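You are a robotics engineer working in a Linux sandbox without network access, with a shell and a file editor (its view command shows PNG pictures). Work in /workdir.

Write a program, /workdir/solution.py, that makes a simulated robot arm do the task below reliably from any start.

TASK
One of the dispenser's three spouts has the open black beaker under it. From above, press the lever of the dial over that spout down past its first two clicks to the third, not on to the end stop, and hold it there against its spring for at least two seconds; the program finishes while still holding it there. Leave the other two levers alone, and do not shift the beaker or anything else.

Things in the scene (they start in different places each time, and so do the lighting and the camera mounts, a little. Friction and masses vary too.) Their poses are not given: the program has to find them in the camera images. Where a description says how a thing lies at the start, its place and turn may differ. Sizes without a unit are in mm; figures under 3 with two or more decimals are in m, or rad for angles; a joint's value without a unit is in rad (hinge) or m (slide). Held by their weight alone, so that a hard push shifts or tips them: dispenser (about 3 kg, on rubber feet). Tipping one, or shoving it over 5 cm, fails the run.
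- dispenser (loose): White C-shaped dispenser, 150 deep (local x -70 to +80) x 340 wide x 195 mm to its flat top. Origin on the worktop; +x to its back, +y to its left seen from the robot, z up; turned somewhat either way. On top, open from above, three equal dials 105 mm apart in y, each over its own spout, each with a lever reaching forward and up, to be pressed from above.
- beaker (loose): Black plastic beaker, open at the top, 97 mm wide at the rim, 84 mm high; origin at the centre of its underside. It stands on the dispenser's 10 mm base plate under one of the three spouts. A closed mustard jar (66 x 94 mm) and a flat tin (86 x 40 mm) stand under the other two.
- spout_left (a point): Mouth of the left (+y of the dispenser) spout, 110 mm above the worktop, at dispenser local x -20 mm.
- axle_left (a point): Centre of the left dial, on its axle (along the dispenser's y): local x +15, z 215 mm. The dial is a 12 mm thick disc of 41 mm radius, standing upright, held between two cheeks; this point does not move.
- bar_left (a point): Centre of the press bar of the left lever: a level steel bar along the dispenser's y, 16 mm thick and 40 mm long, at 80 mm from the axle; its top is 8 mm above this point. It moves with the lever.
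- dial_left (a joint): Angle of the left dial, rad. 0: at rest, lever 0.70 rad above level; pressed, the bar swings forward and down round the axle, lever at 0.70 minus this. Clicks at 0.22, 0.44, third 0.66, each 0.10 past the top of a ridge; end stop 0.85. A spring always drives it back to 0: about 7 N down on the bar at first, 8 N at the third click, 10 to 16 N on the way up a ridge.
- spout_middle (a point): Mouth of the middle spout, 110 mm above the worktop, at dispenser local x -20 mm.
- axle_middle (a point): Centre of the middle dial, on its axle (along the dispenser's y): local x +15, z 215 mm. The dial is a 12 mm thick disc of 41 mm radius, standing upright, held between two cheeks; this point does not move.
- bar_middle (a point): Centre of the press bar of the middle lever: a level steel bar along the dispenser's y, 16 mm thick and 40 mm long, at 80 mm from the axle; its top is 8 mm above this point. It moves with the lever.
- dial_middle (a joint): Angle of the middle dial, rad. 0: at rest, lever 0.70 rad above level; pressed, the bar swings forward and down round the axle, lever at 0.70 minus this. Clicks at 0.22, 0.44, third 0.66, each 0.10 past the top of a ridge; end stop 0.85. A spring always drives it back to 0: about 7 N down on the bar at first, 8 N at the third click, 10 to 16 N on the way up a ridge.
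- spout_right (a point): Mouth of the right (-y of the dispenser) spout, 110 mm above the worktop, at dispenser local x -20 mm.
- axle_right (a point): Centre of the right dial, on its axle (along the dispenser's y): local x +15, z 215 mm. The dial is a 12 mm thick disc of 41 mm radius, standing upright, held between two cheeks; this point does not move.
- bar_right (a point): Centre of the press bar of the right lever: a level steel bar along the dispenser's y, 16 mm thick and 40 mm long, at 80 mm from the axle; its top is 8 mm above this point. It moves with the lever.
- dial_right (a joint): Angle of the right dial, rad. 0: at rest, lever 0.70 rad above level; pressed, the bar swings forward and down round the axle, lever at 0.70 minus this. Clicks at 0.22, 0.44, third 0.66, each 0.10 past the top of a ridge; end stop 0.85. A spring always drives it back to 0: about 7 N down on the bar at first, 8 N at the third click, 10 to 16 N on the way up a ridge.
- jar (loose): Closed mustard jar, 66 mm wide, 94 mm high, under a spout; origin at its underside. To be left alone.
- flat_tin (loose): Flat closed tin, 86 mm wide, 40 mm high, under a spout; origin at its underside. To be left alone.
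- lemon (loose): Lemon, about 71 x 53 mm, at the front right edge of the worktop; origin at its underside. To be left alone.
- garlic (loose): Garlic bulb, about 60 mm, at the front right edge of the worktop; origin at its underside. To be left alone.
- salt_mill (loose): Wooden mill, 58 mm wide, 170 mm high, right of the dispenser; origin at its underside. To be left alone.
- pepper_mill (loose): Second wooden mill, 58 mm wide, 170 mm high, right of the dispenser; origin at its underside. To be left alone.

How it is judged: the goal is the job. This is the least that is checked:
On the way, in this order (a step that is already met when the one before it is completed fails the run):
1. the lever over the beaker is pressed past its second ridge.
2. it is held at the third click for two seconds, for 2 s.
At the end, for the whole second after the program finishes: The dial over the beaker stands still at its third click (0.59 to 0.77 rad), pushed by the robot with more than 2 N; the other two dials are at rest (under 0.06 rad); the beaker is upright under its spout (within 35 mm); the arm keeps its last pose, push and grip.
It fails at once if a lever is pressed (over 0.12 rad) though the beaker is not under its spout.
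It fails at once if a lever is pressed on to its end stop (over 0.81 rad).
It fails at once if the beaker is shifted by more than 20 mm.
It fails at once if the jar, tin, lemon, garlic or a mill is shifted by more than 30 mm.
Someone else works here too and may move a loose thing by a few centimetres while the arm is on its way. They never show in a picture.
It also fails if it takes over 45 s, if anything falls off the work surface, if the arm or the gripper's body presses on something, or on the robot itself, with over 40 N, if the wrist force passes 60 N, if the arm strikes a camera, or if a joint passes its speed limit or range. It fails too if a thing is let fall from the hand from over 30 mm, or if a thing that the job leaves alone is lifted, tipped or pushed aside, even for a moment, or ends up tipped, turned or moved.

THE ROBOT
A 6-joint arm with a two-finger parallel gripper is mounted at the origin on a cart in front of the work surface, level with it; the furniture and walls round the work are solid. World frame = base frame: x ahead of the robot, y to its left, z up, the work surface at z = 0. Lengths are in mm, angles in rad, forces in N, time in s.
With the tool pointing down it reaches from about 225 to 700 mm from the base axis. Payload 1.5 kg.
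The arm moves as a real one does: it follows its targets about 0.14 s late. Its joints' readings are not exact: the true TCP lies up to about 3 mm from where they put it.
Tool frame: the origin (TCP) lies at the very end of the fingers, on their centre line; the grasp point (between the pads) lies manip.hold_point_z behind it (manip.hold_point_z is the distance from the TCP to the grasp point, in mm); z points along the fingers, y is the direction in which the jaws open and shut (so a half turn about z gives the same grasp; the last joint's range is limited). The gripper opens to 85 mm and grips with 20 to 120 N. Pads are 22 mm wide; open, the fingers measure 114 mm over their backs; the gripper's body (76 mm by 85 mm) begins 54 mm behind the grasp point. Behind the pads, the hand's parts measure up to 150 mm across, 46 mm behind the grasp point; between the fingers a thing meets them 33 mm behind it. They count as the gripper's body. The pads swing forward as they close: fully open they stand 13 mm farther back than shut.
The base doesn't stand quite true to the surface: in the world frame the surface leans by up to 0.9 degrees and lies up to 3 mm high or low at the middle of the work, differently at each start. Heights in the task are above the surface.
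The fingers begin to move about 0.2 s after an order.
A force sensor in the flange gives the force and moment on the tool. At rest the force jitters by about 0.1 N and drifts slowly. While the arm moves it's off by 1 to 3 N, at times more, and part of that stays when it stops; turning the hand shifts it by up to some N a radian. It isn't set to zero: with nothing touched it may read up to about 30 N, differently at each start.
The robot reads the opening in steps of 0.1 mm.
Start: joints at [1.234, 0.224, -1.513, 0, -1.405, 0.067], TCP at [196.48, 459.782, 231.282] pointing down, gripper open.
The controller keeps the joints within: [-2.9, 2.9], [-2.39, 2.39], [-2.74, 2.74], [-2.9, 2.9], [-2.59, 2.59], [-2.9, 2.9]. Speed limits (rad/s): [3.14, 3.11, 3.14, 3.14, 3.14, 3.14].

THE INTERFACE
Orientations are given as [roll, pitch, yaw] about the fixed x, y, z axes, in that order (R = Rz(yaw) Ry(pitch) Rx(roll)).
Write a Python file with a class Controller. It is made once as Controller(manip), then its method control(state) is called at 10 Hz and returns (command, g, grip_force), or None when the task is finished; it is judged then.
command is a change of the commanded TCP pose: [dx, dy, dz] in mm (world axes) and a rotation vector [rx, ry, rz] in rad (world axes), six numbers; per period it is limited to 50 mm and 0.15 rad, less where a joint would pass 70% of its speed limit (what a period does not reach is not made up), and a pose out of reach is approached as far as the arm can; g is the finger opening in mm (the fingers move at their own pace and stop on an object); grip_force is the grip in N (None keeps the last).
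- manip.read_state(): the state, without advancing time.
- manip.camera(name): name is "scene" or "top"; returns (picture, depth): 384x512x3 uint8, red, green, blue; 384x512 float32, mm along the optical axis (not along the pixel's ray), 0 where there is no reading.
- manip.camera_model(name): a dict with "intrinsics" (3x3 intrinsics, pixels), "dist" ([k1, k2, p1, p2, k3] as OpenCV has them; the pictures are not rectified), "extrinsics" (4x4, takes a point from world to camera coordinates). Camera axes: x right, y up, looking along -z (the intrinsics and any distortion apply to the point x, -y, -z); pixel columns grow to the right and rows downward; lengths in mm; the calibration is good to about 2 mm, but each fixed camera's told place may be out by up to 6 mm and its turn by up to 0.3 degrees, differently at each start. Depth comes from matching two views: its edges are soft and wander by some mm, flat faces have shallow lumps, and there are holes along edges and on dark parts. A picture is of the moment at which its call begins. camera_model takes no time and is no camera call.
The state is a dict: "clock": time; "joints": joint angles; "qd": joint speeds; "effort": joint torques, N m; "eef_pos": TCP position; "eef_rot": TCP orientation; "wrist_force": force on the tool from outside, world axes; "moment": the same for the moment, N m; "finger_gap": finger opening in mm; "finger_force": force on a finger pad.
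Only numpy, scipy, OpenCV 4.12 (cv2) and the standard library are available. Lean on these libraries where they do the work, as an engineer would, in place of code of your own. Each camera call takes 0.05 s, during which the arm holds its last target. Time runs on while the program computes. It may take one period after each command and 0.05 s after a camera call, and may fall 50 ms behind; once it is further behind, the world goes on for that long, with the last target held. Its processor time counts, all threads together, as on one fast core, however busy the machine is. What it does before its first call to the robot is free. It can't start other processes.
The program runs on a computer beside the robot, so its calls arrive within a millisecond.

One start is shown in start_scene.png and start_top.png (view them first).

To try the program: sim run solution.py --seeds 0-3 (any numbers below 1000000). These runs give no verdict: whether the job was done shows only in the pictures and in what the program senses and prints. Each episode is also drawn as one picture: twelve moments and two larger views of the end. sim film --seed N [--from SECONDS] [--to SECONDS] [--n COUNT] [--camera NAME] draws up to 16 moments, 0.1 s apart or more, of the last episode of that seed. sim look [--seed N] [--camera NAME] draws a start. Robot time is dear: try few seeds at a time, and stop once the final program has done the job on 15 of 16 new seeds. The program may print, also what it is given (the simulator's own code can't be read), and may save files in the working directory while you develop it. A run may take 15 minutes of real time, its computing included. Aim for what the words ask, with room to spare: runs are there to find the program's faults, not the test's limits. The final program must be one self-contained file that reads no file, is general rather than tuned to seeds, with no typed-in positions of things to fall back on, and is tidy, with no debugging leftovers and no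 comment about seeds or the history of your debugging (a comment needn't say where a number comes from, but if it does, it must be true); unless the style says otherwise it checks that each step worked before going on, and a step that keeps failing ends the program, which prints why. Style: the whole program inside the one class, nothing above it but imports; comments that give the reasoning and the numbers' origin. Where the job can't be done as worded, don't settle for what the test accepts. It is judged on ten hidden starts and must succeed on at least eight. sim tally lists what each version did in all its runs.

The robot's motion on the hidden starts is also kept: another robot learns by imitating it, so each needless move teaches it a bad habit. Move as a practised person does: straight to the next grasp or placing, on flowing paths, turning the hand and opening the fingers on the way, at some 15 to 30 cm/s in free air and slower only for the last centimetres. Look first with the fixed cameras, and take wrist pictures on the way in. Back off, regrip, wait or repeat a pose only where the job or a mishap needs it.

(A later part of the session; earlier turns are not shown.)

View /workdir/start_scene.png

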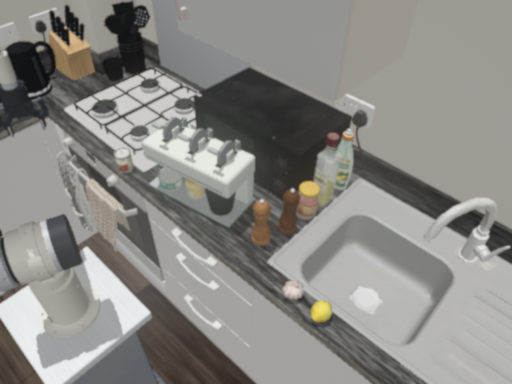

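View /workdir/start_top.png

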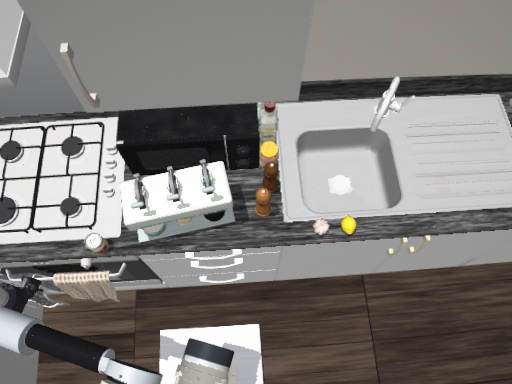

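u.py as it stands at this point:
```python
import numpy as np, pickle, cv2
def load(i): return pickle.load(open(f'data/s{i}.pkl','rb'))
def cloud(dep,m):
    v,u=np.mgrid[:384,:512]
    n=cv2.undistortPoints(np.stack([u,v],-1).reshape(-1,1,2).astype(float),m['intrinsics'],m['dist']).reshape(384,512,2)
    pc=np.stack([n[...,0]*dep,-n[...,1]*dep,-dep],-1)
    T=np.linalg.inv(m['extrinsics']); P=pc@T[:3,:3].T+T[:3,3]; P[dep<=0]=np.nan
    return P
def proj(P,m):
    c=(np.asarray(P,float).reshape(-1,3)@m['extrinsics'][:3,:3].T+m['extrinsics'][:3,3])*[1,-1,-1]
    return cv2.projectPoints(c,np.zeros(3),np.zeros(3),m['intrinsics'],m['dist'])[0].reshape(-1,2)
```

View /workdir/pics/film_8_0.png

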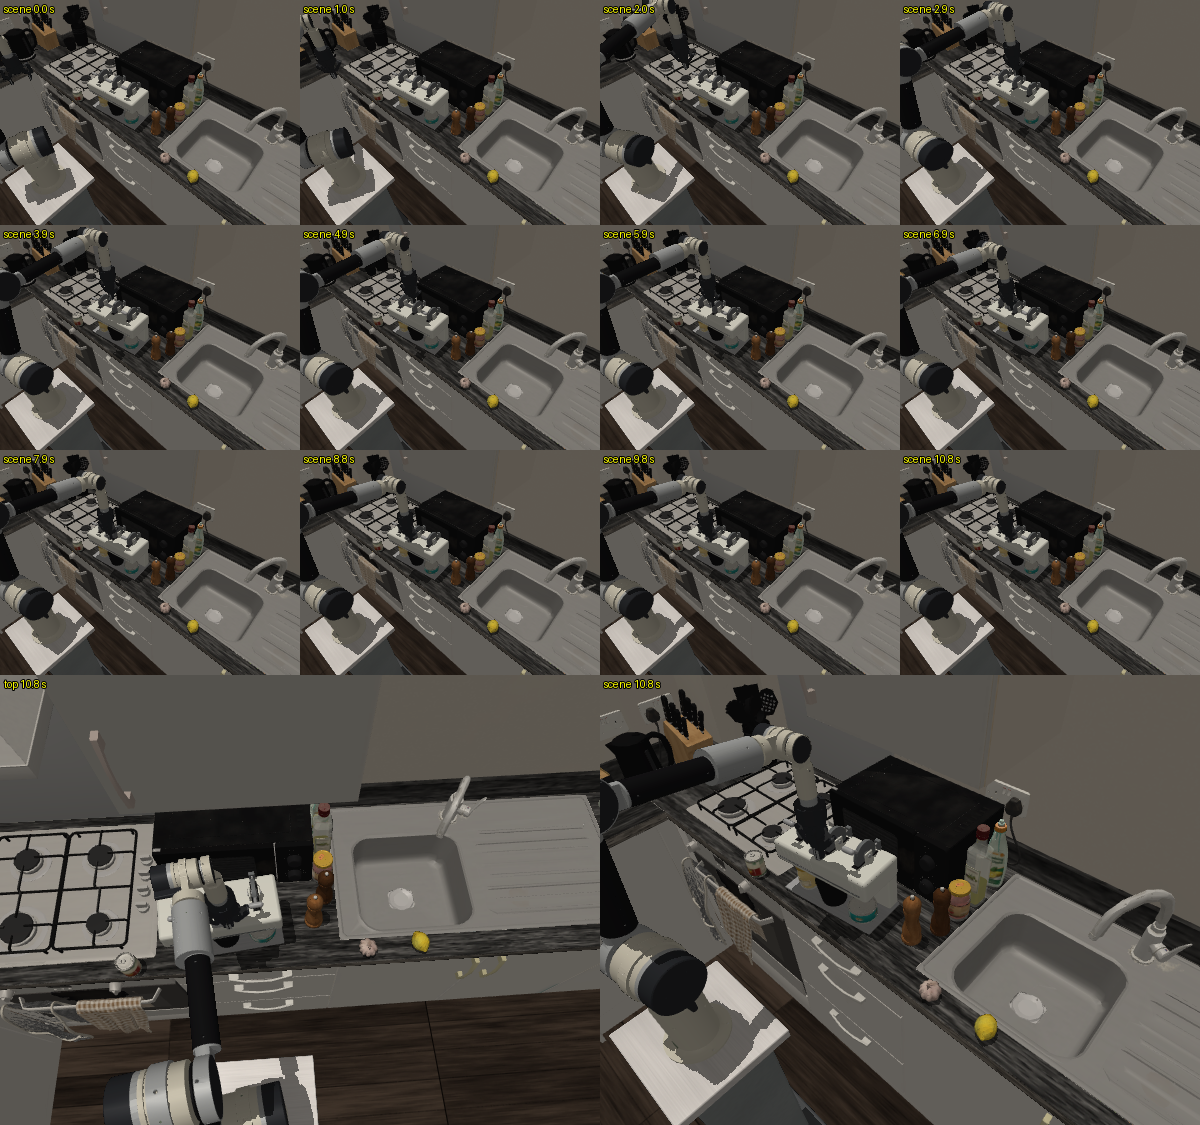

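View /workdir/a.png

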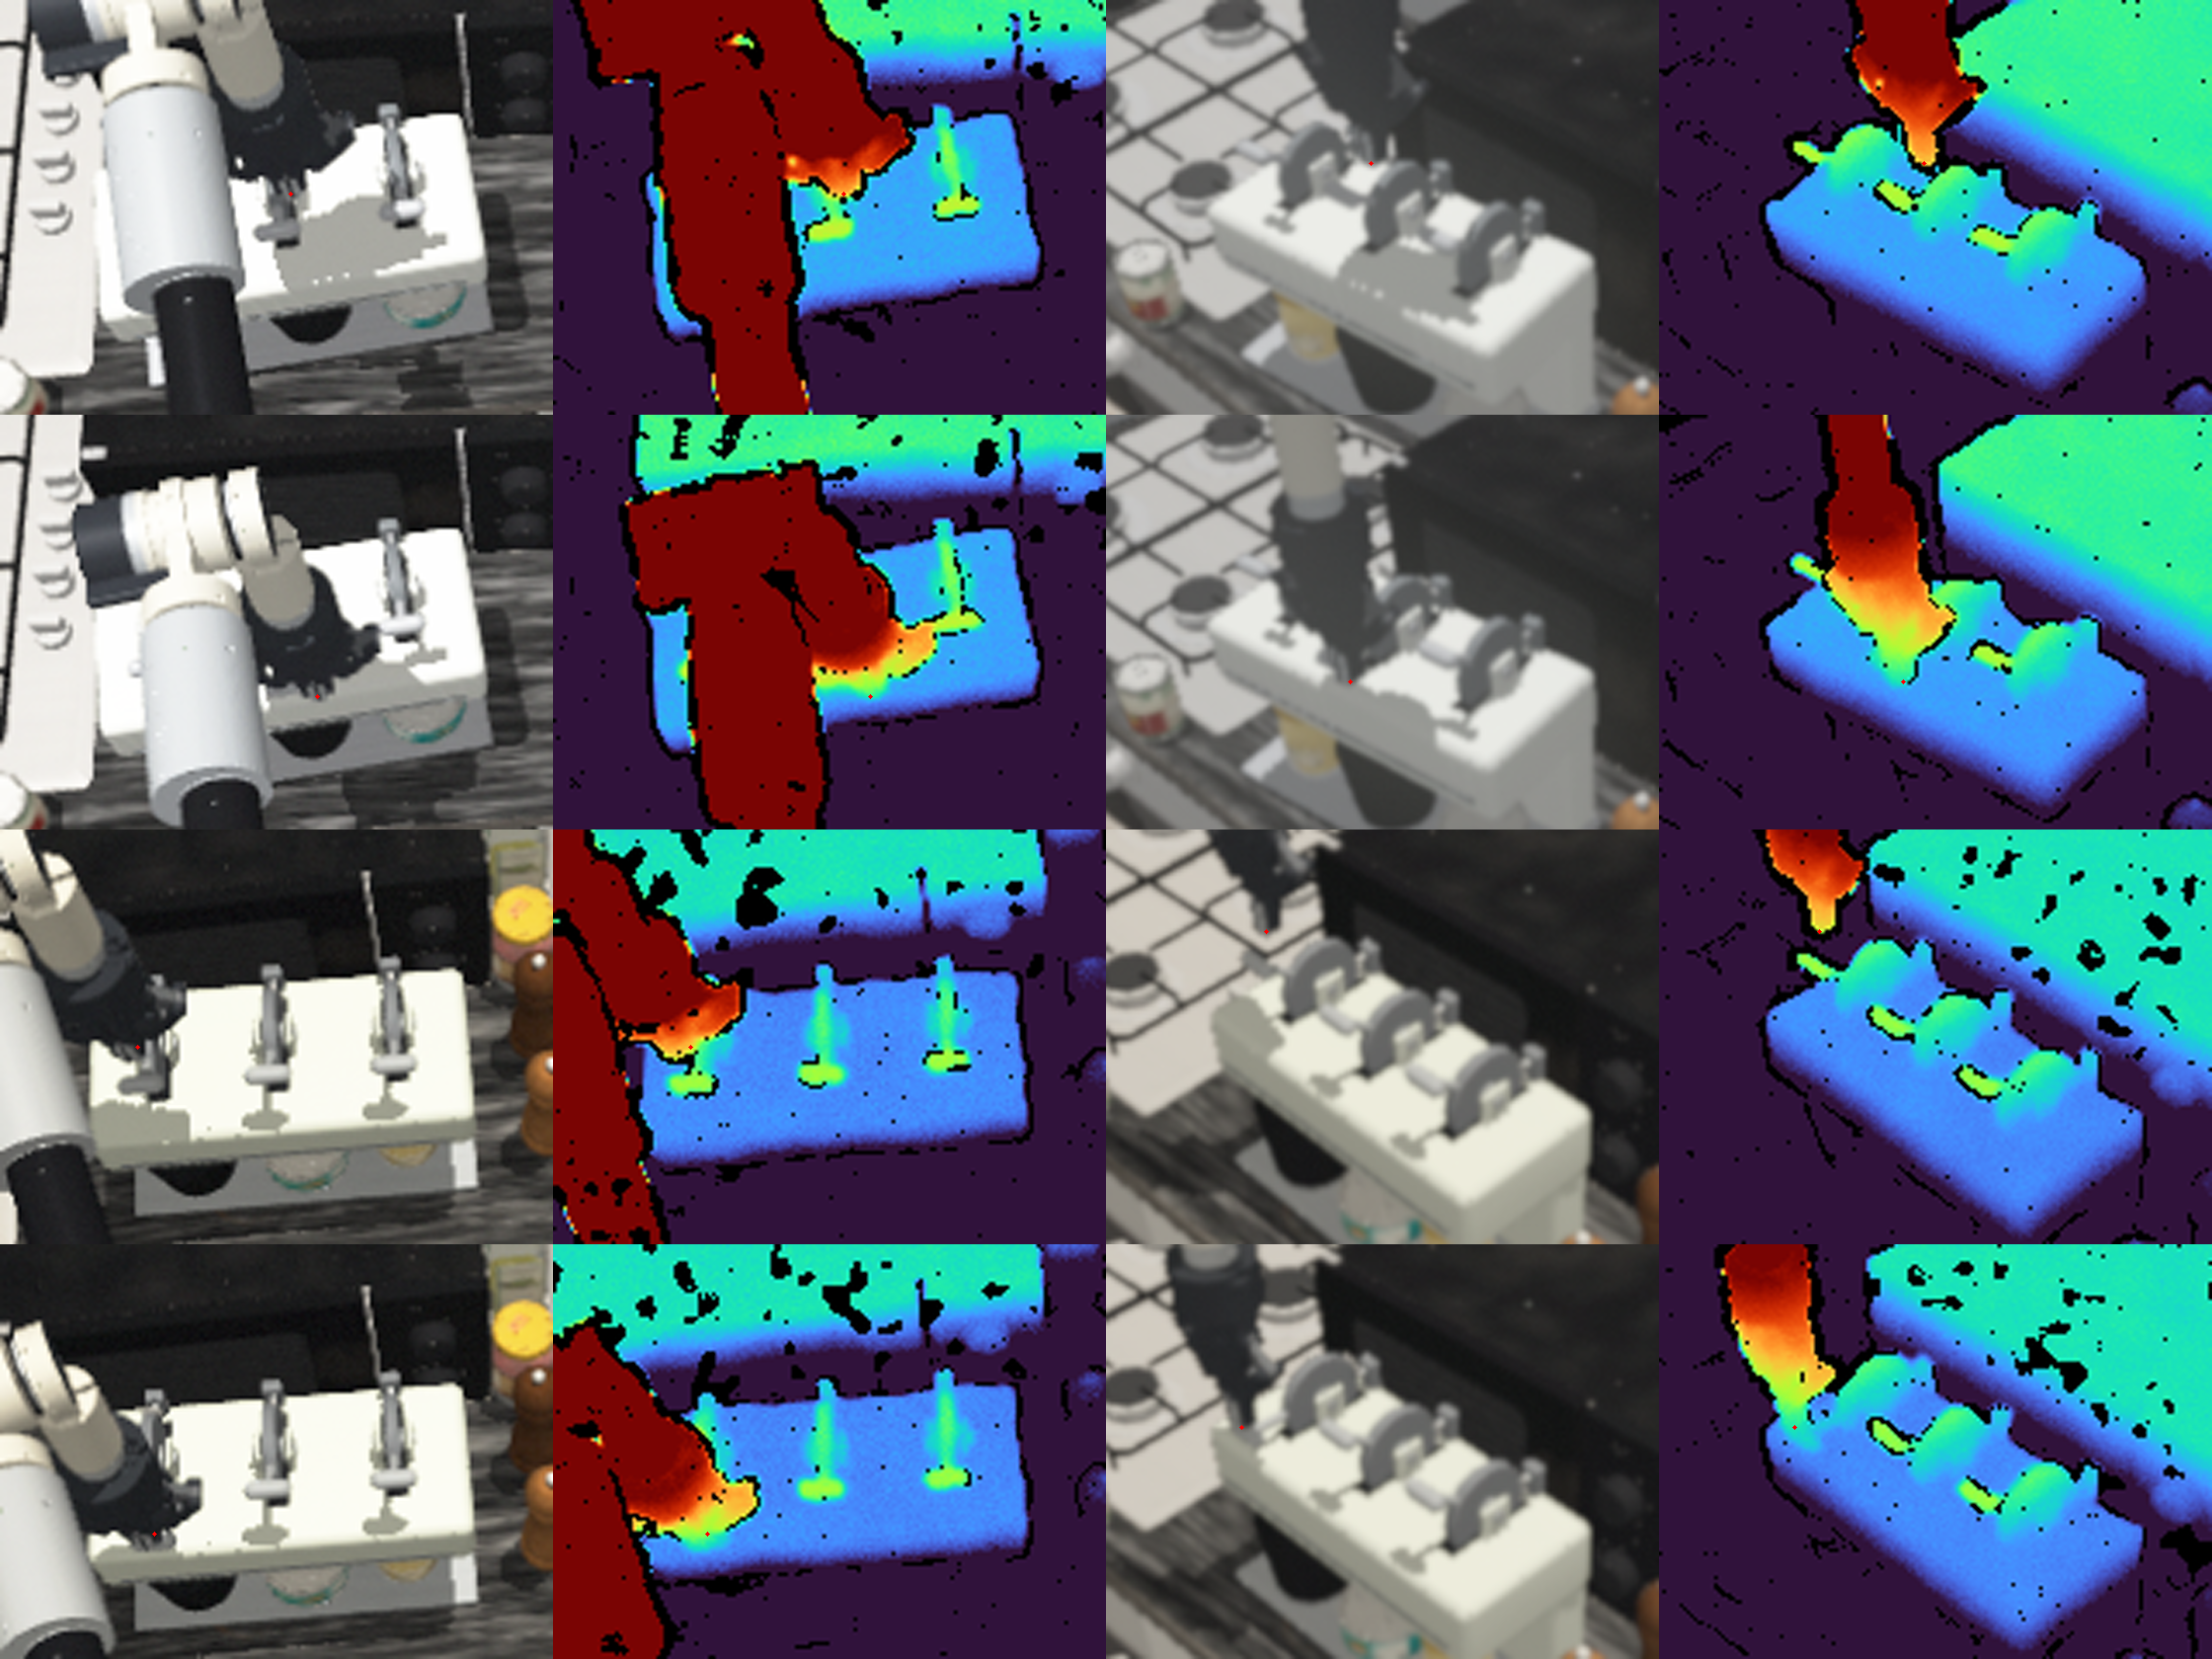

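```bash
cd /workdir; cat > v4.py <<'E'
from u import *
import glob
from scipy.spatial.transform import Rotation as Ro
rows=[]
for f in sorted(glob.glob('data/e*')):
    d=pickle.load(open(f,'rb')); A=np.zeros((700,2200,3),'u1')+np.array([90,40,40],'u1')
    for n in ('top','scene'):
        im,dep=d[n][0];P=cloud(dep,d[n+'_m']);ok=(P[...,0]>300)&(P[...,0]<750)&(P[...,1]>-100)&(P[...,1]<400)&(P[...,2]>200)&(P[...,2]<890)
        q=P[ok];c=im[ok][:,::-1]
        for j in np.argsort(q[:,2]):
            cv2.circle(A,(int(q[j,0]-300),int(900-q[j,2])),1,c[j].tolist(),-1)
            if q[j,0]<650: cv2.circle(A,(int(900-q[j,1]),int(900-q[j,2])),1,c[j].tolist(),-1)
    st=d['state'][0]; print(st['eef_pos'])
    L=(q-st['eef_pos'])@Ro.from_euler('z',st['eef_rot'][2]).as_matrix(); L=L[(abs(L[:,:2])<70).all(1)&(L[:,2]<125)&(L[:,2]>-45)]
    for k,x0 in ((0,1300),(1,1900)):
        for p in L: cv2.circle(A,(int(x0+4*p[k]),int(510-4*p[2])),2,(255,255,255),-1)
        w=[44,30][k]; cv2.rectangle(A,(x0-w,510),(x0+w,360),(0,0,255))
    rows.append(A)
cv2.imwrite('a.png',np.vstack(rows))
E
python3 v4.py
```

View /workdir/a.png

```text
[514.82980637  53.63253823 303.45600128]
[531.89097753 116.80069133 293.19395212]
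```

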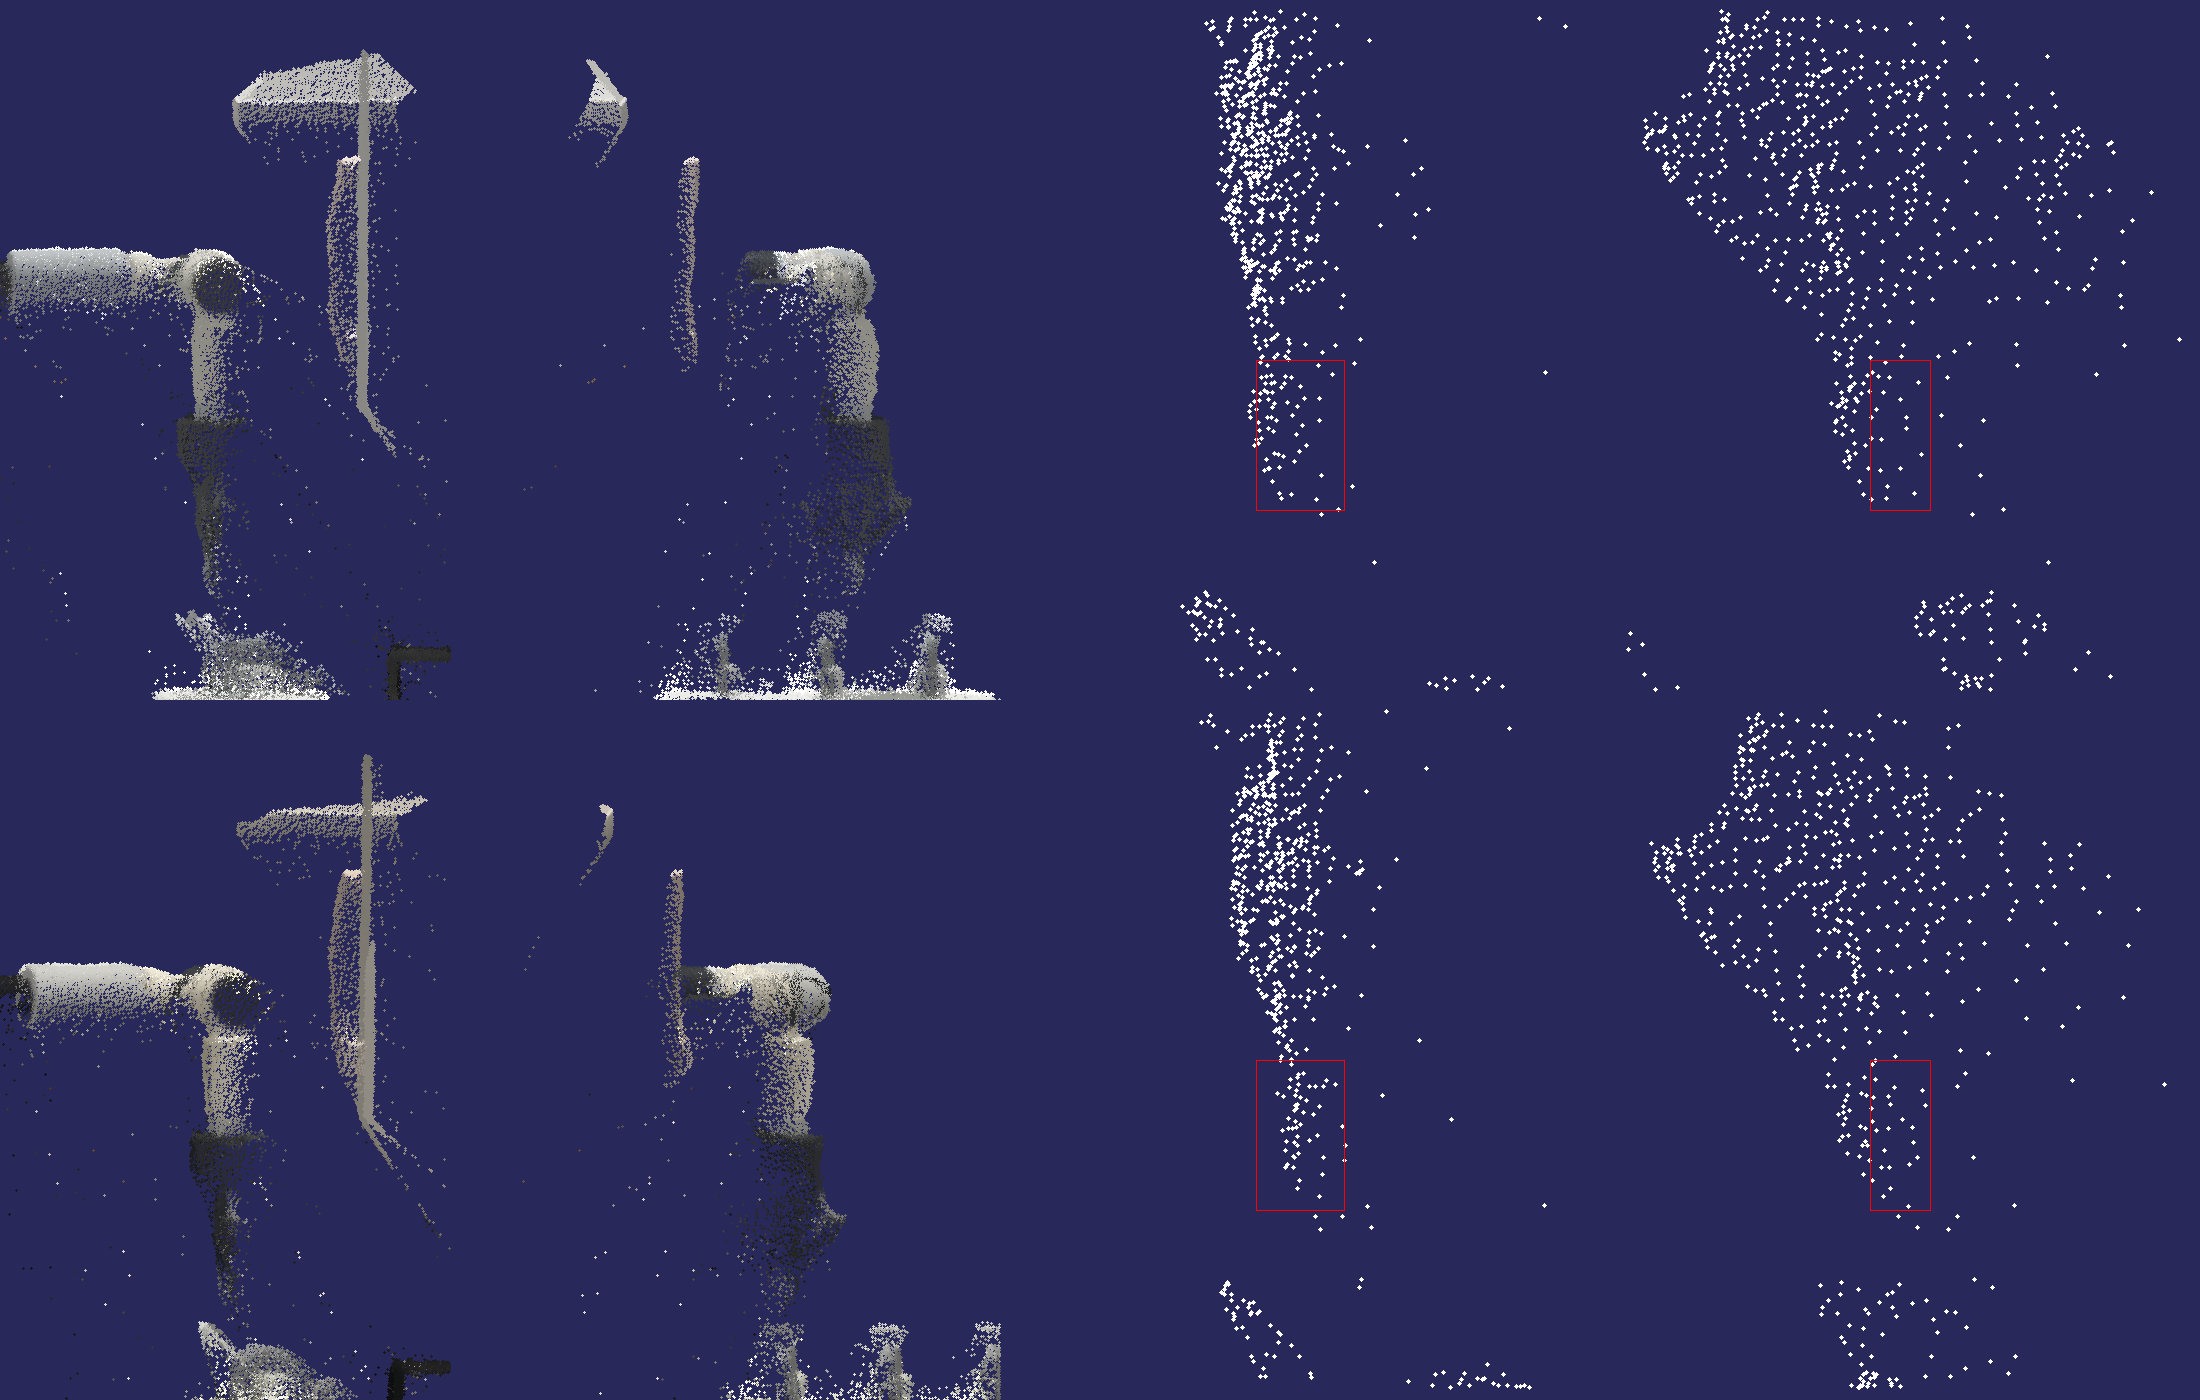

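```bash
cd /workdir; cat > solution.py <<'E'
import cv2
import numpy as np
from scipy.optimize import least_squares
from scipy.spatial.transform import Rotation


class Controller:
    """Press the lever over the black beaker to its third click and hold it there.

    The fixed cameras give the dispenser's pose and the beaker's spout. The shut fingers point
    down with their 22 mm width across the bar, so their flat ends ride on top of it and their
    height alone sets the dial. The cameras are too coarse for that height (the click allows
    about 7 mm either way), so it is counted from the first touch and checked by the ridges felt.

    Units are mm, rad, N and s. A pose is the dispenser's [x, y, z, yaw] in the world.
    """

    # The dispenser in its own frame, from the task description.
    FRONT, BACK, HALF_WIDTH, TOP = -70.0, 80.0, 170.0, 195.0
    AXLE_X, AXLE_Z, SPOUT_X = 15.0, 215.0, -20.0
    DIAL_PITCH, DIAL_RADIUS, DIAL_THICKNESS = 105.0, 41.0, 12.0
    DIAL_NAMES, DIAL_YS = ("left", "middle", "right"), (DIAL_PITCH, 0.0, -DIAL_PITCH)
    LEVER, BAR_RADIUS, BAR_LENGTH = 80.0, 8.0, 40.0
    REST_SLOPE, THIRD_RIDGE, THIRD_CLICK = 0.70, 0.56, 0.66

    # Plan view in which the dispenser is sought: x 150 to 870, y -600 to 600.
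    CELL, PLAN_CORNER, PLAN_SHAPE = 8.0, (150.0, -600.0), (90, 150)
    # The scene camera sees only the near side of the fingers, so the median of their points lies
    # this far in front of their centre line (mean of measurements on the robot).
    FINGER_SKIN = 8.0

    PERIOD, CAMERA_TIME = 0.1, 0.05  # from the interface
    TRAVEL_SPEED, ACCELERATION = 280.0, 550.0
    TOUCH_SPEED = 25.0  # about 2 mm of height between force readings
    PRESS_RATE = 0.4  # rad/s: five readings from one ridge to the next
    HEIGHT_DOUBT = 10.0  # worktop 3 mm, its lean 2 mm and the TCP 3 mm, with some to spare
    TOUCH_FORCE = 3.0  # above the sensor's error at low speed, below the spring's 7 N
    JAM_FORCE = 28.0  # well above the 16 N of the stiffest ridge
    GRIP = 60.0  # braces the shut fingers against each other
    HOLD_TIME = 2.5  # the two seconds asked for, and time for the arm to settle
    ATTEMPTS = 3

    class Mishap(Exception):
        """A step did not work; the message says why."""

    def __init__(self, manip):
        self.manip = manip
        self.templates = self.outline_templates()
        self.models = {name: manip.camera_model(name) for name in ("top", "scene")}
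        self.rays = {name: self.pixel_rays(model) for name, model in self.models.items()}
        self.state = None
        self.target = self.target_yaw = None  # the commanded TCP position and turn
        self.dial = None  # index of the dial over the beaker
        self.scene_pose = None  # the dispenser as the scene camera last saw it
        self.scene_error = None  # how far that camera is reckoned to be out
        self.force_zero = None
        self.commands = self.job()

    def control(self, state):
        self.state = state
        try:
            return next(self.commands), 0.0, self.GRIP
        except StopIteration:
            print(f"Holding the {self.DIAL_NAMES[self.dial]} lever at its third click.")
        except self.Mishap as why:
            print(f"Gave up: {why}.")
        return None

    # ---- The job: each step is a generator that yields one command per period ----

    def job(self):
        self.target, self.target_yaw = np.array(self.state["eef_pos"]), self.state["eef_rot"][2]
        self.insist(self.survey)
        for _ in range(self.ATTEMPTS):
            yield from self.approach()
            try:
                offset = yield from self.touch()
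                yield from self.press(offset)
                yield from self.hold(offset)
                return
            except self.Mishap as why:
                print(f"Backing off: {why}.")
                yield from self.back_off()
        raise self.Mishap(f"the press failed {self.ATTEMPTS} times")

    def approach(self):
        """Sweep to just above the bar, turning the hand and shutting the fingers on the way."""
        # Someone may move the dispenser meanwhile, so look again with this much path left:
        # once early enough to bend the path gently, and once as late as is still of use.
        looks = [170.0, 30.0]
        speed, heading = 0.0, None
        path, left = self.plan_path(heading)
        to_go = left[0]
        while to_go > 0:
            elapsed = self.PERIOD
            if looks and to_go < looks[0]:
                looks.pop(0)
                moved = self.insist(self.look_again, use_fingers=not looks)
                path, left = self.plan_path(heading)
                to_go = left[0]
                elapsed += self.CAMERA_TIME
                if moved and not looks:  # it may not have come to rest yet
                    looks.append(to_go)
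            # Brake so as to arrive at touching speed; the step about to be made is allowed for.
            room = max(to_go - speed * elapsed, 0)
            speed = min(self.TRAVEL_SPEED, speed + self.ACCELERATION * self.PERIOD,
                        np.sqrt(self.TOUCH_SPEED ** 2 + self.ACCELERATION * room))
            step = min(speed * elapsed, to_go)
            yaw = self.target_yaw + (self.pose[3] - self.target_yaw) * step / to_go
            to_go -= step
            point = np.array([np.interp(-to_go, -left, axis) for axis in path.T])
            heading = (point - self.target) / step
            yield self.move(point, yaw)

    def plan_path(self, heading):
        """Cubic Bezier curve to the start of the touch: its points and the length left at each."""
        end = self.tip_path(0) - self.HEIGHT_DOUBT * self.lead_in()
        chord = end - self.target
        distance = np.linalg.norm(chord)
        # The arch carries the fingertips over the other levers and brings them down from above.
        arch = np.array([0, 0, min(80.0, distance / 3)])
        ahead = chord / 3 + arch if heading is None else heading * distance / 3
        t = np.linspace(0, 1, 100)[:, None]
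        path = ((1 - t) ** 3 * self.target + 3 * t * (1 - t) ** 2 * (self.target + ahead)
                + 3 * t ** 2 * (1 - t) * (end + arch) + t ** 3 * end)
        run = np.r_[0, np.cumsum(np.linalg.norm(np.diff(path, axis=0), axis=1))]
        return path, run[-1] - run

    def touch(self):
        """Come down until the bar pushes back; return where it is, less where it was expected."""
        step = self.lead_in() / np.linalg.norm(self.lead_in()) * self.TOUCH_SPEED * self.PERIOD
        # The sensor is zeroed here, in free air, at the turn and speed at which it is needed.
        readings = []
        while self.state["eef_pos"][2] > self.tip_path(0)[2] - self.HEIGHT_DOUBT:
            readings.append(self.state["wrist_force"])
            self.force_zero = np.median(readings, axis=0)
            yield self.move(self.target + step)
            if self.push() > self.TOUCH_FORCE:
                return self.state["eef_pos"] - self.tip_path(0)
        raise self.Mishap("the fingers met no bar")

    def press(self, offset):
        """Follow the bar round its axle to the third click and check that its ridge was felt."""
        # The arm was measured to give about 1.5 mm (0.02 rad of the dial) under the spring.
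        goal = self.THIRD_CLICK + 0.02
        angle = self.dial_angle(self.target - offset)
        felt = []
        while angle < goal:
            # Ease out, so that the arm does not swing on towards the end stop.
            step = np.clip((goal - angle) / 2, 0.01, self.PRESS_RATE * self.PERIOD)
            angle = min(angle + step, goal)
            yield self.move(self.tip_path(angle) + offset)
            felt.append((self.dial_angle(self.state["eef_pos"] - offset), self.push()))
            if len(felt) >= 3 and max(push for _, push in felt[-3:]) < self.TOUCH_FORCE:
                raise self.Mishap("the fingers lost the bar")
        # The push peaks on the way up a ridge, at least 2 N above what the click takes.
        angles, pushes = np.transpose(felt)
        on_ridge = abs(angles - (self.THIRD_RIDGE - 0.05)) < 0.07
        beyond = angles > self.THIRD_RIDGE + 0.02
        if not beyond.any() or pushes[on_ridge].max(initial=0) < pushes[beyond].min() + 1.0:
            raise self.Mishap("the third click was not felt")

    def hold(self, offset):
        for _ in range(round(self.HOLD_TIME / self.PERIOD)):
            yield self.move(self.target)
            if self.push() < self.TOUCH_FORCE:
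                raise self.Mishap("the lever slipped away while it was held")
        if abs(self.dial_angle(self.state["eef_pos"] - offset) - self.THIRD_CLICK) > 0.05:
            raise self.Mishap("the arm did not settle at the third click")

    def back_off(self):
        """Rise clear of the levers: round the axle while the bar follows, else straight up."""
        while self.target[2] < self.tip_path(0)[2] + 40:
            angle = self.dial_angle(self.target)
            if angle > 0 and (self.state["wrist_force"] - self.force_zero)[2] > self.TOUCH_FORCE:
                yield self.move(self.target + self.tip_path(angle - 0.07) - self.tip_path(angle))
            else:
                yield self.move(self.target + [0, 0, 8])

    def move(self, point, yaw=None):
        """The command that takes the TCP's target to this point and turn."""
        yaw = self.target_yaw if yaw is None else yaw
        command = np.r_[point - self.target, 0, 0, yaw - self.target_yaw]
        self.target, self.target_yaw = point, yaw
        return command

    def push(self):
        """How hard the fingers press down; far more than a lever takes is a mishap."""
        force = self.state["wrist_force"] - self.force_zero
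        if np.linalg.norm(force) > self.JAM_FORCE:
            raise self.Mishap("the fingers met something that does not give")
        return force[2]

    # ---- Geometry ----

    @property
    def pose(self):
        return self.scene_pose - self.scene_error

    @staticmethod
    def turn(yaw):
        return Rotation.from_euler("z", yaw).as_matrix()

    def to_world(self, pose, local):
        return np.einsum("ij,...j->...i", self.turn(pose[3]), local) + pose[:3]

    def to_local(self, pose, world):
        return np.einsum("ji,...j->...i", self.turn(pose[3]), world - pose[:3])

    def bar_centre(self, angle):
        """Local x and z of a bar at this dial angle."""
        slope = self.REST_SLOPE - angle
        return self.AXLE_X - self.LEVER * np.cos(slope), self.AXLE_Z + self.LEVER * np.sin(slope)

    def tip_path(self, angle):
        """World position of the fingertips on top of the bar at this dial angle.

        The bar turns with its lever. The tips roll with it, as rubbing would drag the dispenser,
        and are centred on it halfway through the stroke.
        """
        x, z = self.bar_centre(angle)
        roll = self.BAR_RADIUS * (self.THIRD_CLICK / 2 - angle)
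        return self.to_world(self.pose, [x + roll, self.DIAL_YS[self.dial], z + self.BAR_RADIUS])

    def lead_in(self):
        """The way the bar sets off, per mm of descent. Met along it, the lever cannot wedge."""
        return self.turn(self.pose[3]) @ [-np.tan(self.REST_SLOPE), 0, -1]

    def dial_angle(self, tip):
        """The dial angle that goes with this height of the fingertips."""
        rise = tip[2] - self.pose[2] - self.BAR_RADIUS - self.AXLE_Z
        return self.REST_SLOPE - np.arcsin(np.clip(rise / self.LEVER, -1, 1))

    # ---- Seeing ----

    def insist(self, look, **options):
        """Depth noise differs from picture to picture, so a look that fails is taken again."""
        for _ in range(self.ATTEMPTS - 1):
            try:
                return look(**options)
            except self.Mishap as why:
                print(f"Looking again: {why}.")
        return look(**options)

    def survey(self):
        """Find the dispenser and the beaker with both cameras, before the arm hides anything."""
        poses, shades = {}, np.zeros(3)
        for camera in self.models:
            picture, points, whiteness = self.view(camera)
            poses[camera] = self.locate(points, whiteness)
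            shades += self.shades(camera, picture, poses[camera])
        # In pictures the beaker is at most about a third as bright as the jar or the tin.
        darkest, second, _ = np.sort(shades)
        if darkest > 0.65 * second:
            raise self.Mishap("no spout clearly has the black beaker under it")
        self.dial = int(np.argmin(shades))
        # The cameras' errors are independent, so take their mean. Its height was seen to be out
        # by up to 9 mm, while the worktop is within 3 mm of zero, so the height counts for less.
        mean = (poses["top"] + poses["scene"]) / 2 * [1, 1, 0.25, 1]
        self.scene_pose, self.scene_error = poses["scene"], poses["scene"] - mean

    def look_again(self, use_fingers):
        """Update the pose by the scene camera, which the arm does not hide; tell if it moved."""
        picture, points, whiteness = self.view("scene")
        seen = self.locate(points, whiteness)
        if np.argmin(self.shades("scene", picture, seen)) != self.dial:
            raise self.Mishap("the beaker is no longer under its spout")
        moved = np.linalg.norm(seen[:2] - self.scene_pose[:2]) > 5  # fits repeat within 2 mm
        self.scene_pose = seen
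        if use_fingers:
            self.sight_fingers(points)
        return moved

    def sight_fingers(self, points):
        """Measure the camera's error across the bar, where the aim is tightest, on the fingers.

        Fingers and bar are seen side by side, so the errors of camera and arm both drop out.
        """
        tool = np.r_[self.state["eef_pos"], self.state["eef_rot"][2]]
        x, y, z = self.to_local(tool, points).T
        fingers = (abs(x) < 35) & (abs(y) < 50) & (z > 10) & (z < 80)
        if fingers.sum() > 100:  # with fewer, the mean of the two cameras is the better guess
            across = self.turn(tool[3])[:, 0]
            error = np.median(x[fingers]) + self.FINGER_SKIN
            self.scene_error[:3] += across * (error - across @ self.scene_error[:3])

    @staticmethod
    def pixel_rays(model):
        """The camera's place and each pixel's ray in the world, scaled to 1 mm of depth."""
        pixels = np.mgrid[:512, :384].T.reshape(-1, 1, 2).astype(np.float32)
        flat = cv2.undistortPoints(pixels, model["intrinsics"], model["dist"])
        placed = np.linalg.inv(model["extrinsics"])
        return placed[:3, 3], cv2.transform(flat.reshape(384, 512, 2), placed[:3, :3] * [1, -1, -1])

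    def view(self, camera):
        """A picture, its points from the dispenser's head up to the hand, and their whiteness."""
        picture, depth = self.manip.camera(camera)
        origin, rays = self.rays[camera]
        height = origin[2] + depth * rays[..., 2]
        keep = (depth > 0) & (height > self.TOP - 40) & (height < self.TOP + 220)
        return picture, origin + depth[keep, None] * rays[keep], picture[keep].min(axis=1)

    def outline_templates(self):
        """The dispenser's top in plan at each likely turn: +1 within it, -1 in a band round it."""
        cells = np.moveaxis(np.mgrid[-22:23, -28:29], 0, -1) * self.CELL
        templates = []
        for yaw in np.linspace(-0.5, 0.5, 17):
            x, y = np.moveaxis(cells @ self.turn(yaw)[:2, :2], -1, 0)
            outside = np.maximum.reduce([self.FRONT - x, x - self.BACK, abs(y) - self.HALF_WIDTH])
            template = np.clip(-outside / self.CELL, -1, 1) * (outside < 3 * self.CELL)
            templates.append((yaw, template.astype(np.float32)))
        return templates

    def rough_pose(self, points, whiteness):
        """Match the outline to a plan of all that is pale and as high as the dispenser's top."""
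        top = points[(abs(points[:, 2] - self.TOP) < 18) & (whiteness > 100)]
        if len(top) < 500:
            raise self.Mishap("the dispenser's white top is not in sight")
        cells = np.round((top[:, :2] - self.PLAN_CORNER) / self.CELL).astype(int)
        cells = cells[((cells >= 0) & (cells < self.PLAN_SHAPE)).all(axis=1)]
        plan = np.zeros(self.PLAN_SHAPE, np.float32)
        plan[tuple(cells.T)] = 1
        matches = []
        for yaw, template in self.templates:
            _, score, _, corner = cv2.minMaxLoc(cv2.matchTemplate(plan, template, cv2.TM_CCORR))
            centre = corner[::-1] + np.array(template.shape) // 2
            matches.append((score, *(self.PLAN_CORNER + self.CELL * centre), yaw))
        _, x, y, yaw = max(matches)
        return np.array([x, y, np.median(top[:, 2]) - self.TOP, yaw])

    def surface_distance(self, pose, points, with_discs=True):
        """Signed distance of points from a model of the dispenser's head, bars and discs."""
        def solid(*excess):
            excess = np.array(excess)
            return np.linalg.norm(np.maximum(excess, 0), axis=0) + np.minimum(excess.max(axis=0), 0)

        x, y, z = self.to_local(pose, points).T
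        edge = 6.0  # about how round the head's edges look in depth
        head = solid(np.maximum(self.FRONT - x, x - self.BACK) + edge,
                     abs(y) - self.HALF_WIDTH + edge, z - self.TOP + edge) - edge
        aside = np.minimum(abs(y), abs(abs(y) - self.DIAL_PITCH))
        bar_x, bar_z = self.bar_centre(0)
        bar = solid(np.hypot(x - bar_x, z - bar_z) - self.BAR_RADIUS, aside - self.BAR_LENGTH / 2)
        disc = solid(np.hypot(x - self.AXLE_X, z - self.AXLE_Z) - self.DIAL_RADIUS,
                     aside - self.DIAL_THICKNESS / 2)
        return np.minimum.reduce([head, bar, disc] if with_discs else [head, bar])

    def locate(self, points, whiteness):
        """The dispenser's pose, by a robust fit of the model to one camera's points."""
        pose = self.rough_pose(points, whiteness)
        near = points[abs(self.surface_distance(pose, points)) < 2 * self.CELL]
        if len(near) < 2000:  # a clear view gives over 4000
            raise self.Mishap("too little of the dispenser is in sight")
        # The bars matter most: keep all their points and thin out the rest.
        on_bar = near[:, 2] - pose[2] > self.AXLE_Z + self.DIAL_RADIUS
        near = np.vstack([near[on_bar], near[~on_bar][::5]])
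        # The discs join in second, or their points could settle on the wrong face of them.
        for with_discs in (False, True):
            fit = least_squares(self.surface_distance, pose, args=(near, with_discs), max_nfev=10,
                                loss="soft_l1", f_scale=1.5, x_scale=[1, 1, 1, 0.01], ftol=1e-3)
            pose = fit.x
        if np.mean(abs(fit.fun) < 4) < 0.6:  # a good fit has about 80% within 4 mm
            raise self.Mishap("what is in sight does not fit the dispenser's shape")
        return pose

    def shades(self, camera, picture, pose):
        """Brightness of what stands under each spout, low and in front, clear of the overhang."""
        model = self.models[camera]
        patch = np.mgrid[-32:-21:5, -15:16:5, 18:39:5].reshape(3, -1).T
        shades = []
        for dial_y in self.DIAL_YS:
            world = self.to_world(pose, patch + [self.SPOUT_X, dial_y, 0])
            seen = world @ model["extrinsics"][:3, :3].T + model["extrinsics"][:3, 3]
            pixels, _ = cv2.projectPoints(seen * [1, -1, -1], np.zeros(3), np.zeros(3),
                                          model["intrinsics"], model["dist"])
            columns, rows = np.clip(np.round(pixels[:, 0]).astype(int), 0, [511, 383]).T
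            # A low percentile still finds a beaker that stands off centre.
            shades.append(np.percentile(picture[rows, columns].max(axis=1), 30))
        return np.array(shades)
E
cat > wrap.txt <<'E'

Base=Controller
import pickle
class Controller(Base):
    def __init__(s,m):
        np.set_printoptions(precision=1,suppress=True,linewidth=250)
        s.L=[]; s.off=None; s.frames=[]; super().__init__(m)
    def locate(s,p,w):
        q=super().locate(p,w); print('t%.2f'%s.state['clock'],s.state['eef_pos'],'pose',q*[1,1,1,57.3],end=' '); return q
    def shades(s,*a):
        q=super().shades(*a); print(q); return q
    def sight_fingers(s,p):
        e=s.scene_error.copy(); super().sight_fingers(p); print('err fused',e,'fingers',s.scene_error); s.frames.append((s.state,p,e))
    def press(s,off):
        s.off=off; s.k=len(s.L); print('touch t%.2f'%s.state['clock'],off@s.turn(s.pose[3])); yield from super().press(off)
    def control(s,st):
        r=super().control(st); s.L.append((st,s.target.copy()))
        if r is None:
            D={n+'_m':s.models[n] for n in s.models}; D.update({n:[s.manip.camera(n)] for n in s.models})
            D.update(state=[st],P={'scene':s.scene_pose},L=s.L,frames=s.frames,pose=s.pose,dial=s.dial,off=s.off,f0=s.force_zero)
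            if s.off is not None:
                F=np.array([(a['wrist_force']-s.force_zero)@s.turn(s.pose[3]) for a,_ in s.L[s.k-6:]]); A=np.array([s.dial_angle(a['eef_pos']-s.off) for a,_ in s.L[s.k-6:]])
                print(' '.join('%d:%.0f'%(a*100,f) for a,f in zip(A[:28],F[:28,2])))
                print('end angle %.3f'%A[-1],'F',F[-1],'Fx range',np.array([F[:,0].min(),F[:,0].max()]),'end shift',(Base.locate(s,*s.view('scene')[1:])-s.scene_pose)*[1,1,1,57.3])
            f='data/r%d.pkl'%(s.models['top']['extrinsics'][2,3]*-100); print(f); pickle.dump(D,open(f,'wb'))
        return r
E
cat solution.py wrap.txt > dev.py; sim run dev.py --seeds 0-5 | tee log1
```

```text
seed 0: ran (9.15 s)
  peaks (forces smoothed over 0.04 s; joint_speed as a share of its limit): {'wrist_N': 13.72, 'joint_speed': 0.21}
  printed:
    t0.00 [196.4 459.5 230.7] pose [542.   75.9  10.8   6.1] [139.   21.2 141. ]
    t0.00 [196.4 459.5 230.7] pose [537.3  75.4   7.5   6.5] [131.6  58.  115. ]
    t1.60 [387.4 217.  327.9] pose [537.4  75.5   7.2   6.3] [133.  58. 114.]
    t2.35 [488.5  88.4 320.4] pose [537.7  75.    7.7   6.4] [134.   55.  115.2]
    err fused [-2.3 -0.3  5.2  0. ] fingers [-0.   0.2  5.2  0. ]
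    touch t3.40 [3.7 0.  3.1]
    Holding the middle lever at its third click.
    -26:-1 -18:-0 -14:0 -8:0 -1:-1 0:3 0:4 2:4 5:8 8:6 13:6 17:5 21:6 25:9 28:11 32:7 37:7 41:6 45:7 48:12 52:9 57:9 61:8 63:7 65:8 65:8 66:8 66:8
    end angle 0.662 F [0.1 7.3 8.7] Fx range [-0.6  3.9] end shift [-2.3 -0.5 -0.5  0.7]
    data/r123389.pkl
seed 1: ran (9.15 s)
  peaks (forces smoothed over 0.04 s; joint_speed as a share of its limit): {'wrist_N': 12.75, 'joint_speed': 0.19}
  printed:
    t0.00 [196.4 459.5 230.7] pose [553.   13.8  -1.2  -1.6] [ 18.  147.2 130. ]
    t0.00 [196.4 459.5 230.7] pose [558.2   7.7  -1.2  -1.8] [ 22.  135.2 143. ]
    t1.60 [409.  236.1 329. ] pose [558.7   8.   -1.7  -2.3] [ 22. 135. 142.]
    t2.25 [504.7 134.9 319.6] pose [558.3   7.7  -1.3  -2. ] [ 23.  136.  142.2]
    err fused [ 2.6 -3.  -0.9 -0. ] fingers [ 2.9 -3.  -0.9 -0. ]
    touch t3.40 [ 2.4 -1.4  1.7]
    Holding the left lever at its third click.
    -22:0 -17:0 -10:0 -3:-0 -1:-0 0:-0 0:4 2:4 5:9 9:7 13:6 18:6 22:6 25:9 28:10 33:8 37:8 41:8 45:9 49:13 52:10 57:10 61:9 63:8 64:9 65:9 65:9 65:9
    end angle 0.658 F [-1.1  2.2  9.4] Fx range [-1.5  4.4] end shift [-1.  -0.2 -0.3  0.7]
    data/r124409.pkl
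seed 2: ran (9.45 s)
  peaks (forces smoothed over 0.04 s; joint_speed as a share of its limit): {'wrist_N': 12.46, 'joint_speed': 0.21}
  printed:
    t0.00 [196.4 459.5 230.7] pose [519.   11.7   8.6   4.7] [130.4  15.  127. ]
    t0.00 [196.4 459.5 230.7] pose [511.2  14.2   1.5   5.3] [134.  23. 142.]
    t1.80 [389.9 149.3 329.7] pose [511.1  13.9   1.3   5.2] [117.  18. 125.]
    t2.45 [462.   30.9 319.8] pose [511.   14.    1.9   5.3] [117.  18. 126.]
    err fused [-3.9  1.3  0.2  0. ] fingers [-2.5  1.5  0.2  0. ]
    touch t3.70 [0.2 0.3 0.2]
    Holding the middle lever at its third click.
    -20:-0 -14:0 -7:-0 -4:-0 -3:0 -1:1 0:5 2:7 5:9 9:6 14:6 18:5 22:5 26:10 29:9 34:8 38:7 42:6 46:8 49:12 53:8 58:7 61:8 63:7 64:8 65:8 65:9 65:9
    end angle 0.657 F [1.8 5.4 8.7] Fx range [-0.5  3.5] end shift [-1.4  0.  -0.9  0.2]
    data/r126309.pkl
seed 3: ran (9.65 s)
  peaks (forces smoothed over 0.04 s; joint_speed as a share of its limit): {'wrist_N': 11.7, 'joint_speed': 0.22}
  printed:
    t0.00 [196.4 459.5 230.7] pose [540.1  52.8   0.3  -1.8] [120.  106.2  18. ]
    t0.00 [196.4 459.5 230.7] pose [539.2  56.9  -5.5  -1.6] [103. 109.  20.]
    t2.00 [412.   95.7 328.8] pose [539.   57.7  -5.2  -1.6] [103.2 108.2  20. ]
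    t2.65 [483.2 -25.2 318.8] pose [539.7  56.7  -5.6  -1.8] [104. 109.  21.]
    err fused [-0.4  2.1 -4.8  0. ] fingers [-0.1  2.1 -4.8  0. ]
    touch t3.90 [-0.5  0.3 -0.6]
    Holding the right lever at its third click.
    -22:0 -15:-0 -8:0 -5:0 -4:-0 -2:0 0:4 1:5 4:9 8:7 12:7 17:6 21:5 25:8 28:10 33:7 37:6 41:5 45:7 49:11 52:11 57:8 60:8 63:7 64:8 65:8 65:8 65:8
    end angle 0.658 F [4.1 1.5 7.9] Fx range [-0.4  4.5] end shift [-2.4  1.   0.1 -0.4]
    data/r124872.pkl
seed 4: ran (9.05 s)
  peaks (forces smoothed over 0.04 s; joint_speed as a share of its limit): {'wrist_N': 11.79, 'joint_speed': 0.18}
  printed:
    t0.00 [196.4 459.5 230.7] pose [569.5  94.3  -5.4  -5.3] [ 13.2 161.  125. ]
    t0.00 [196.4 459.5 230.7] pose [565.5  95.7   4.7  -5.1] [ 53.  134.2 121.4]
    t1.40 [398.4 310.  326.5] pose [565.2  95.3   4.8  -5.4] [ 52. 134. 124.]
    t2.15 [525.  213.4 316.8] pose [566.   95.2   5.1  -5.5] [ 50.  134.  121.2]
    err fused [-2.   0.7  4.8  0. ] fingers [-8.4  0.6  4.8  0. ]
    touch t3.30 [ 2.9 -1.2  1.9]
    Holding the left lever at its third click.
    -23:-1 -21:0 -12:1 -3:-1 -1:-0 -1:2 0:3 2:5 5:8 9:6 13:5 18:5 22:5 25:11 28:7 33:6 37:5 41:7 45:9 48:11 52:9 57:8 60:7 63:8 64:8 65:8 65:8 65:8
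    end angle 0.655 F [1.8 0.1 8.4] Fx range [-0.4  7.2] end shift [-1.4  0.4 -0.5  1.3]
    data/r122668.pkl
seed 5: ran (9.15 s)
  peaks (forces smoothed over 0.04 s; joint_speed as a share of its limit): {'wrist_N': 14.68, 'joint_speed': 0.2}
  printed:
    t0.00 [196.4 459.5 230.7] pose [562.5  75.2   0.6   2.7] [104.   11.  151.2]
    t0.00 [196.4 459.5 230.7] pose [563.6  77.7  -1.5   2.9] [109.   11.   88.2]
    t1.70 [415.5 203.3 328.9] pose [563.9  78.1  -1.4   3. ] [108.  11.  90.]
    t2.35 [506.9  95.3 320.8] pose [563.4  77.9  -1.8   2.8] [110.  12.  88.]
    err fused [ 0.5  1.2 -1.4  0. ] fingers [ 0.8  1.3 -1.4  0. ]
    touch t3.30 [5.3 0.1 3.7]
    Holding the middle lever at its third click.
    -47:0 -29:-0 -19:-1 -14:-0 -7:0 0:0 0:4 1:3 3:7 6:10 10:8 15:7 19:6 23:7 26:13 30:9 34:9 39:8 43:8 47:11 50:12 54:10 59:8 62:8 64:8 65:9 66:9 66:9
    end angle 0.664 F [-0.9  8.1  8.8] Fx range [-1.7  3.2] end shift [-1.7 -0.8  0.   0.3]
    data/r125778.pkl
seed 0 drawn, picture: /workdir/pics/film_14_0.png
seed 1 drawn, picture: /workdir/pics/film_14_1.png
seed 2 drawn, picture: /workdir/pics/film_14_2.png
seed 3 drawn, picture: /workdir/pics/film_14_3.png
seed 4 drawn, picture: /workdir/pics/film_14_4.png
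seed 5 drawn, picture: /workdir/pics/film_14_5.png
6 run
```

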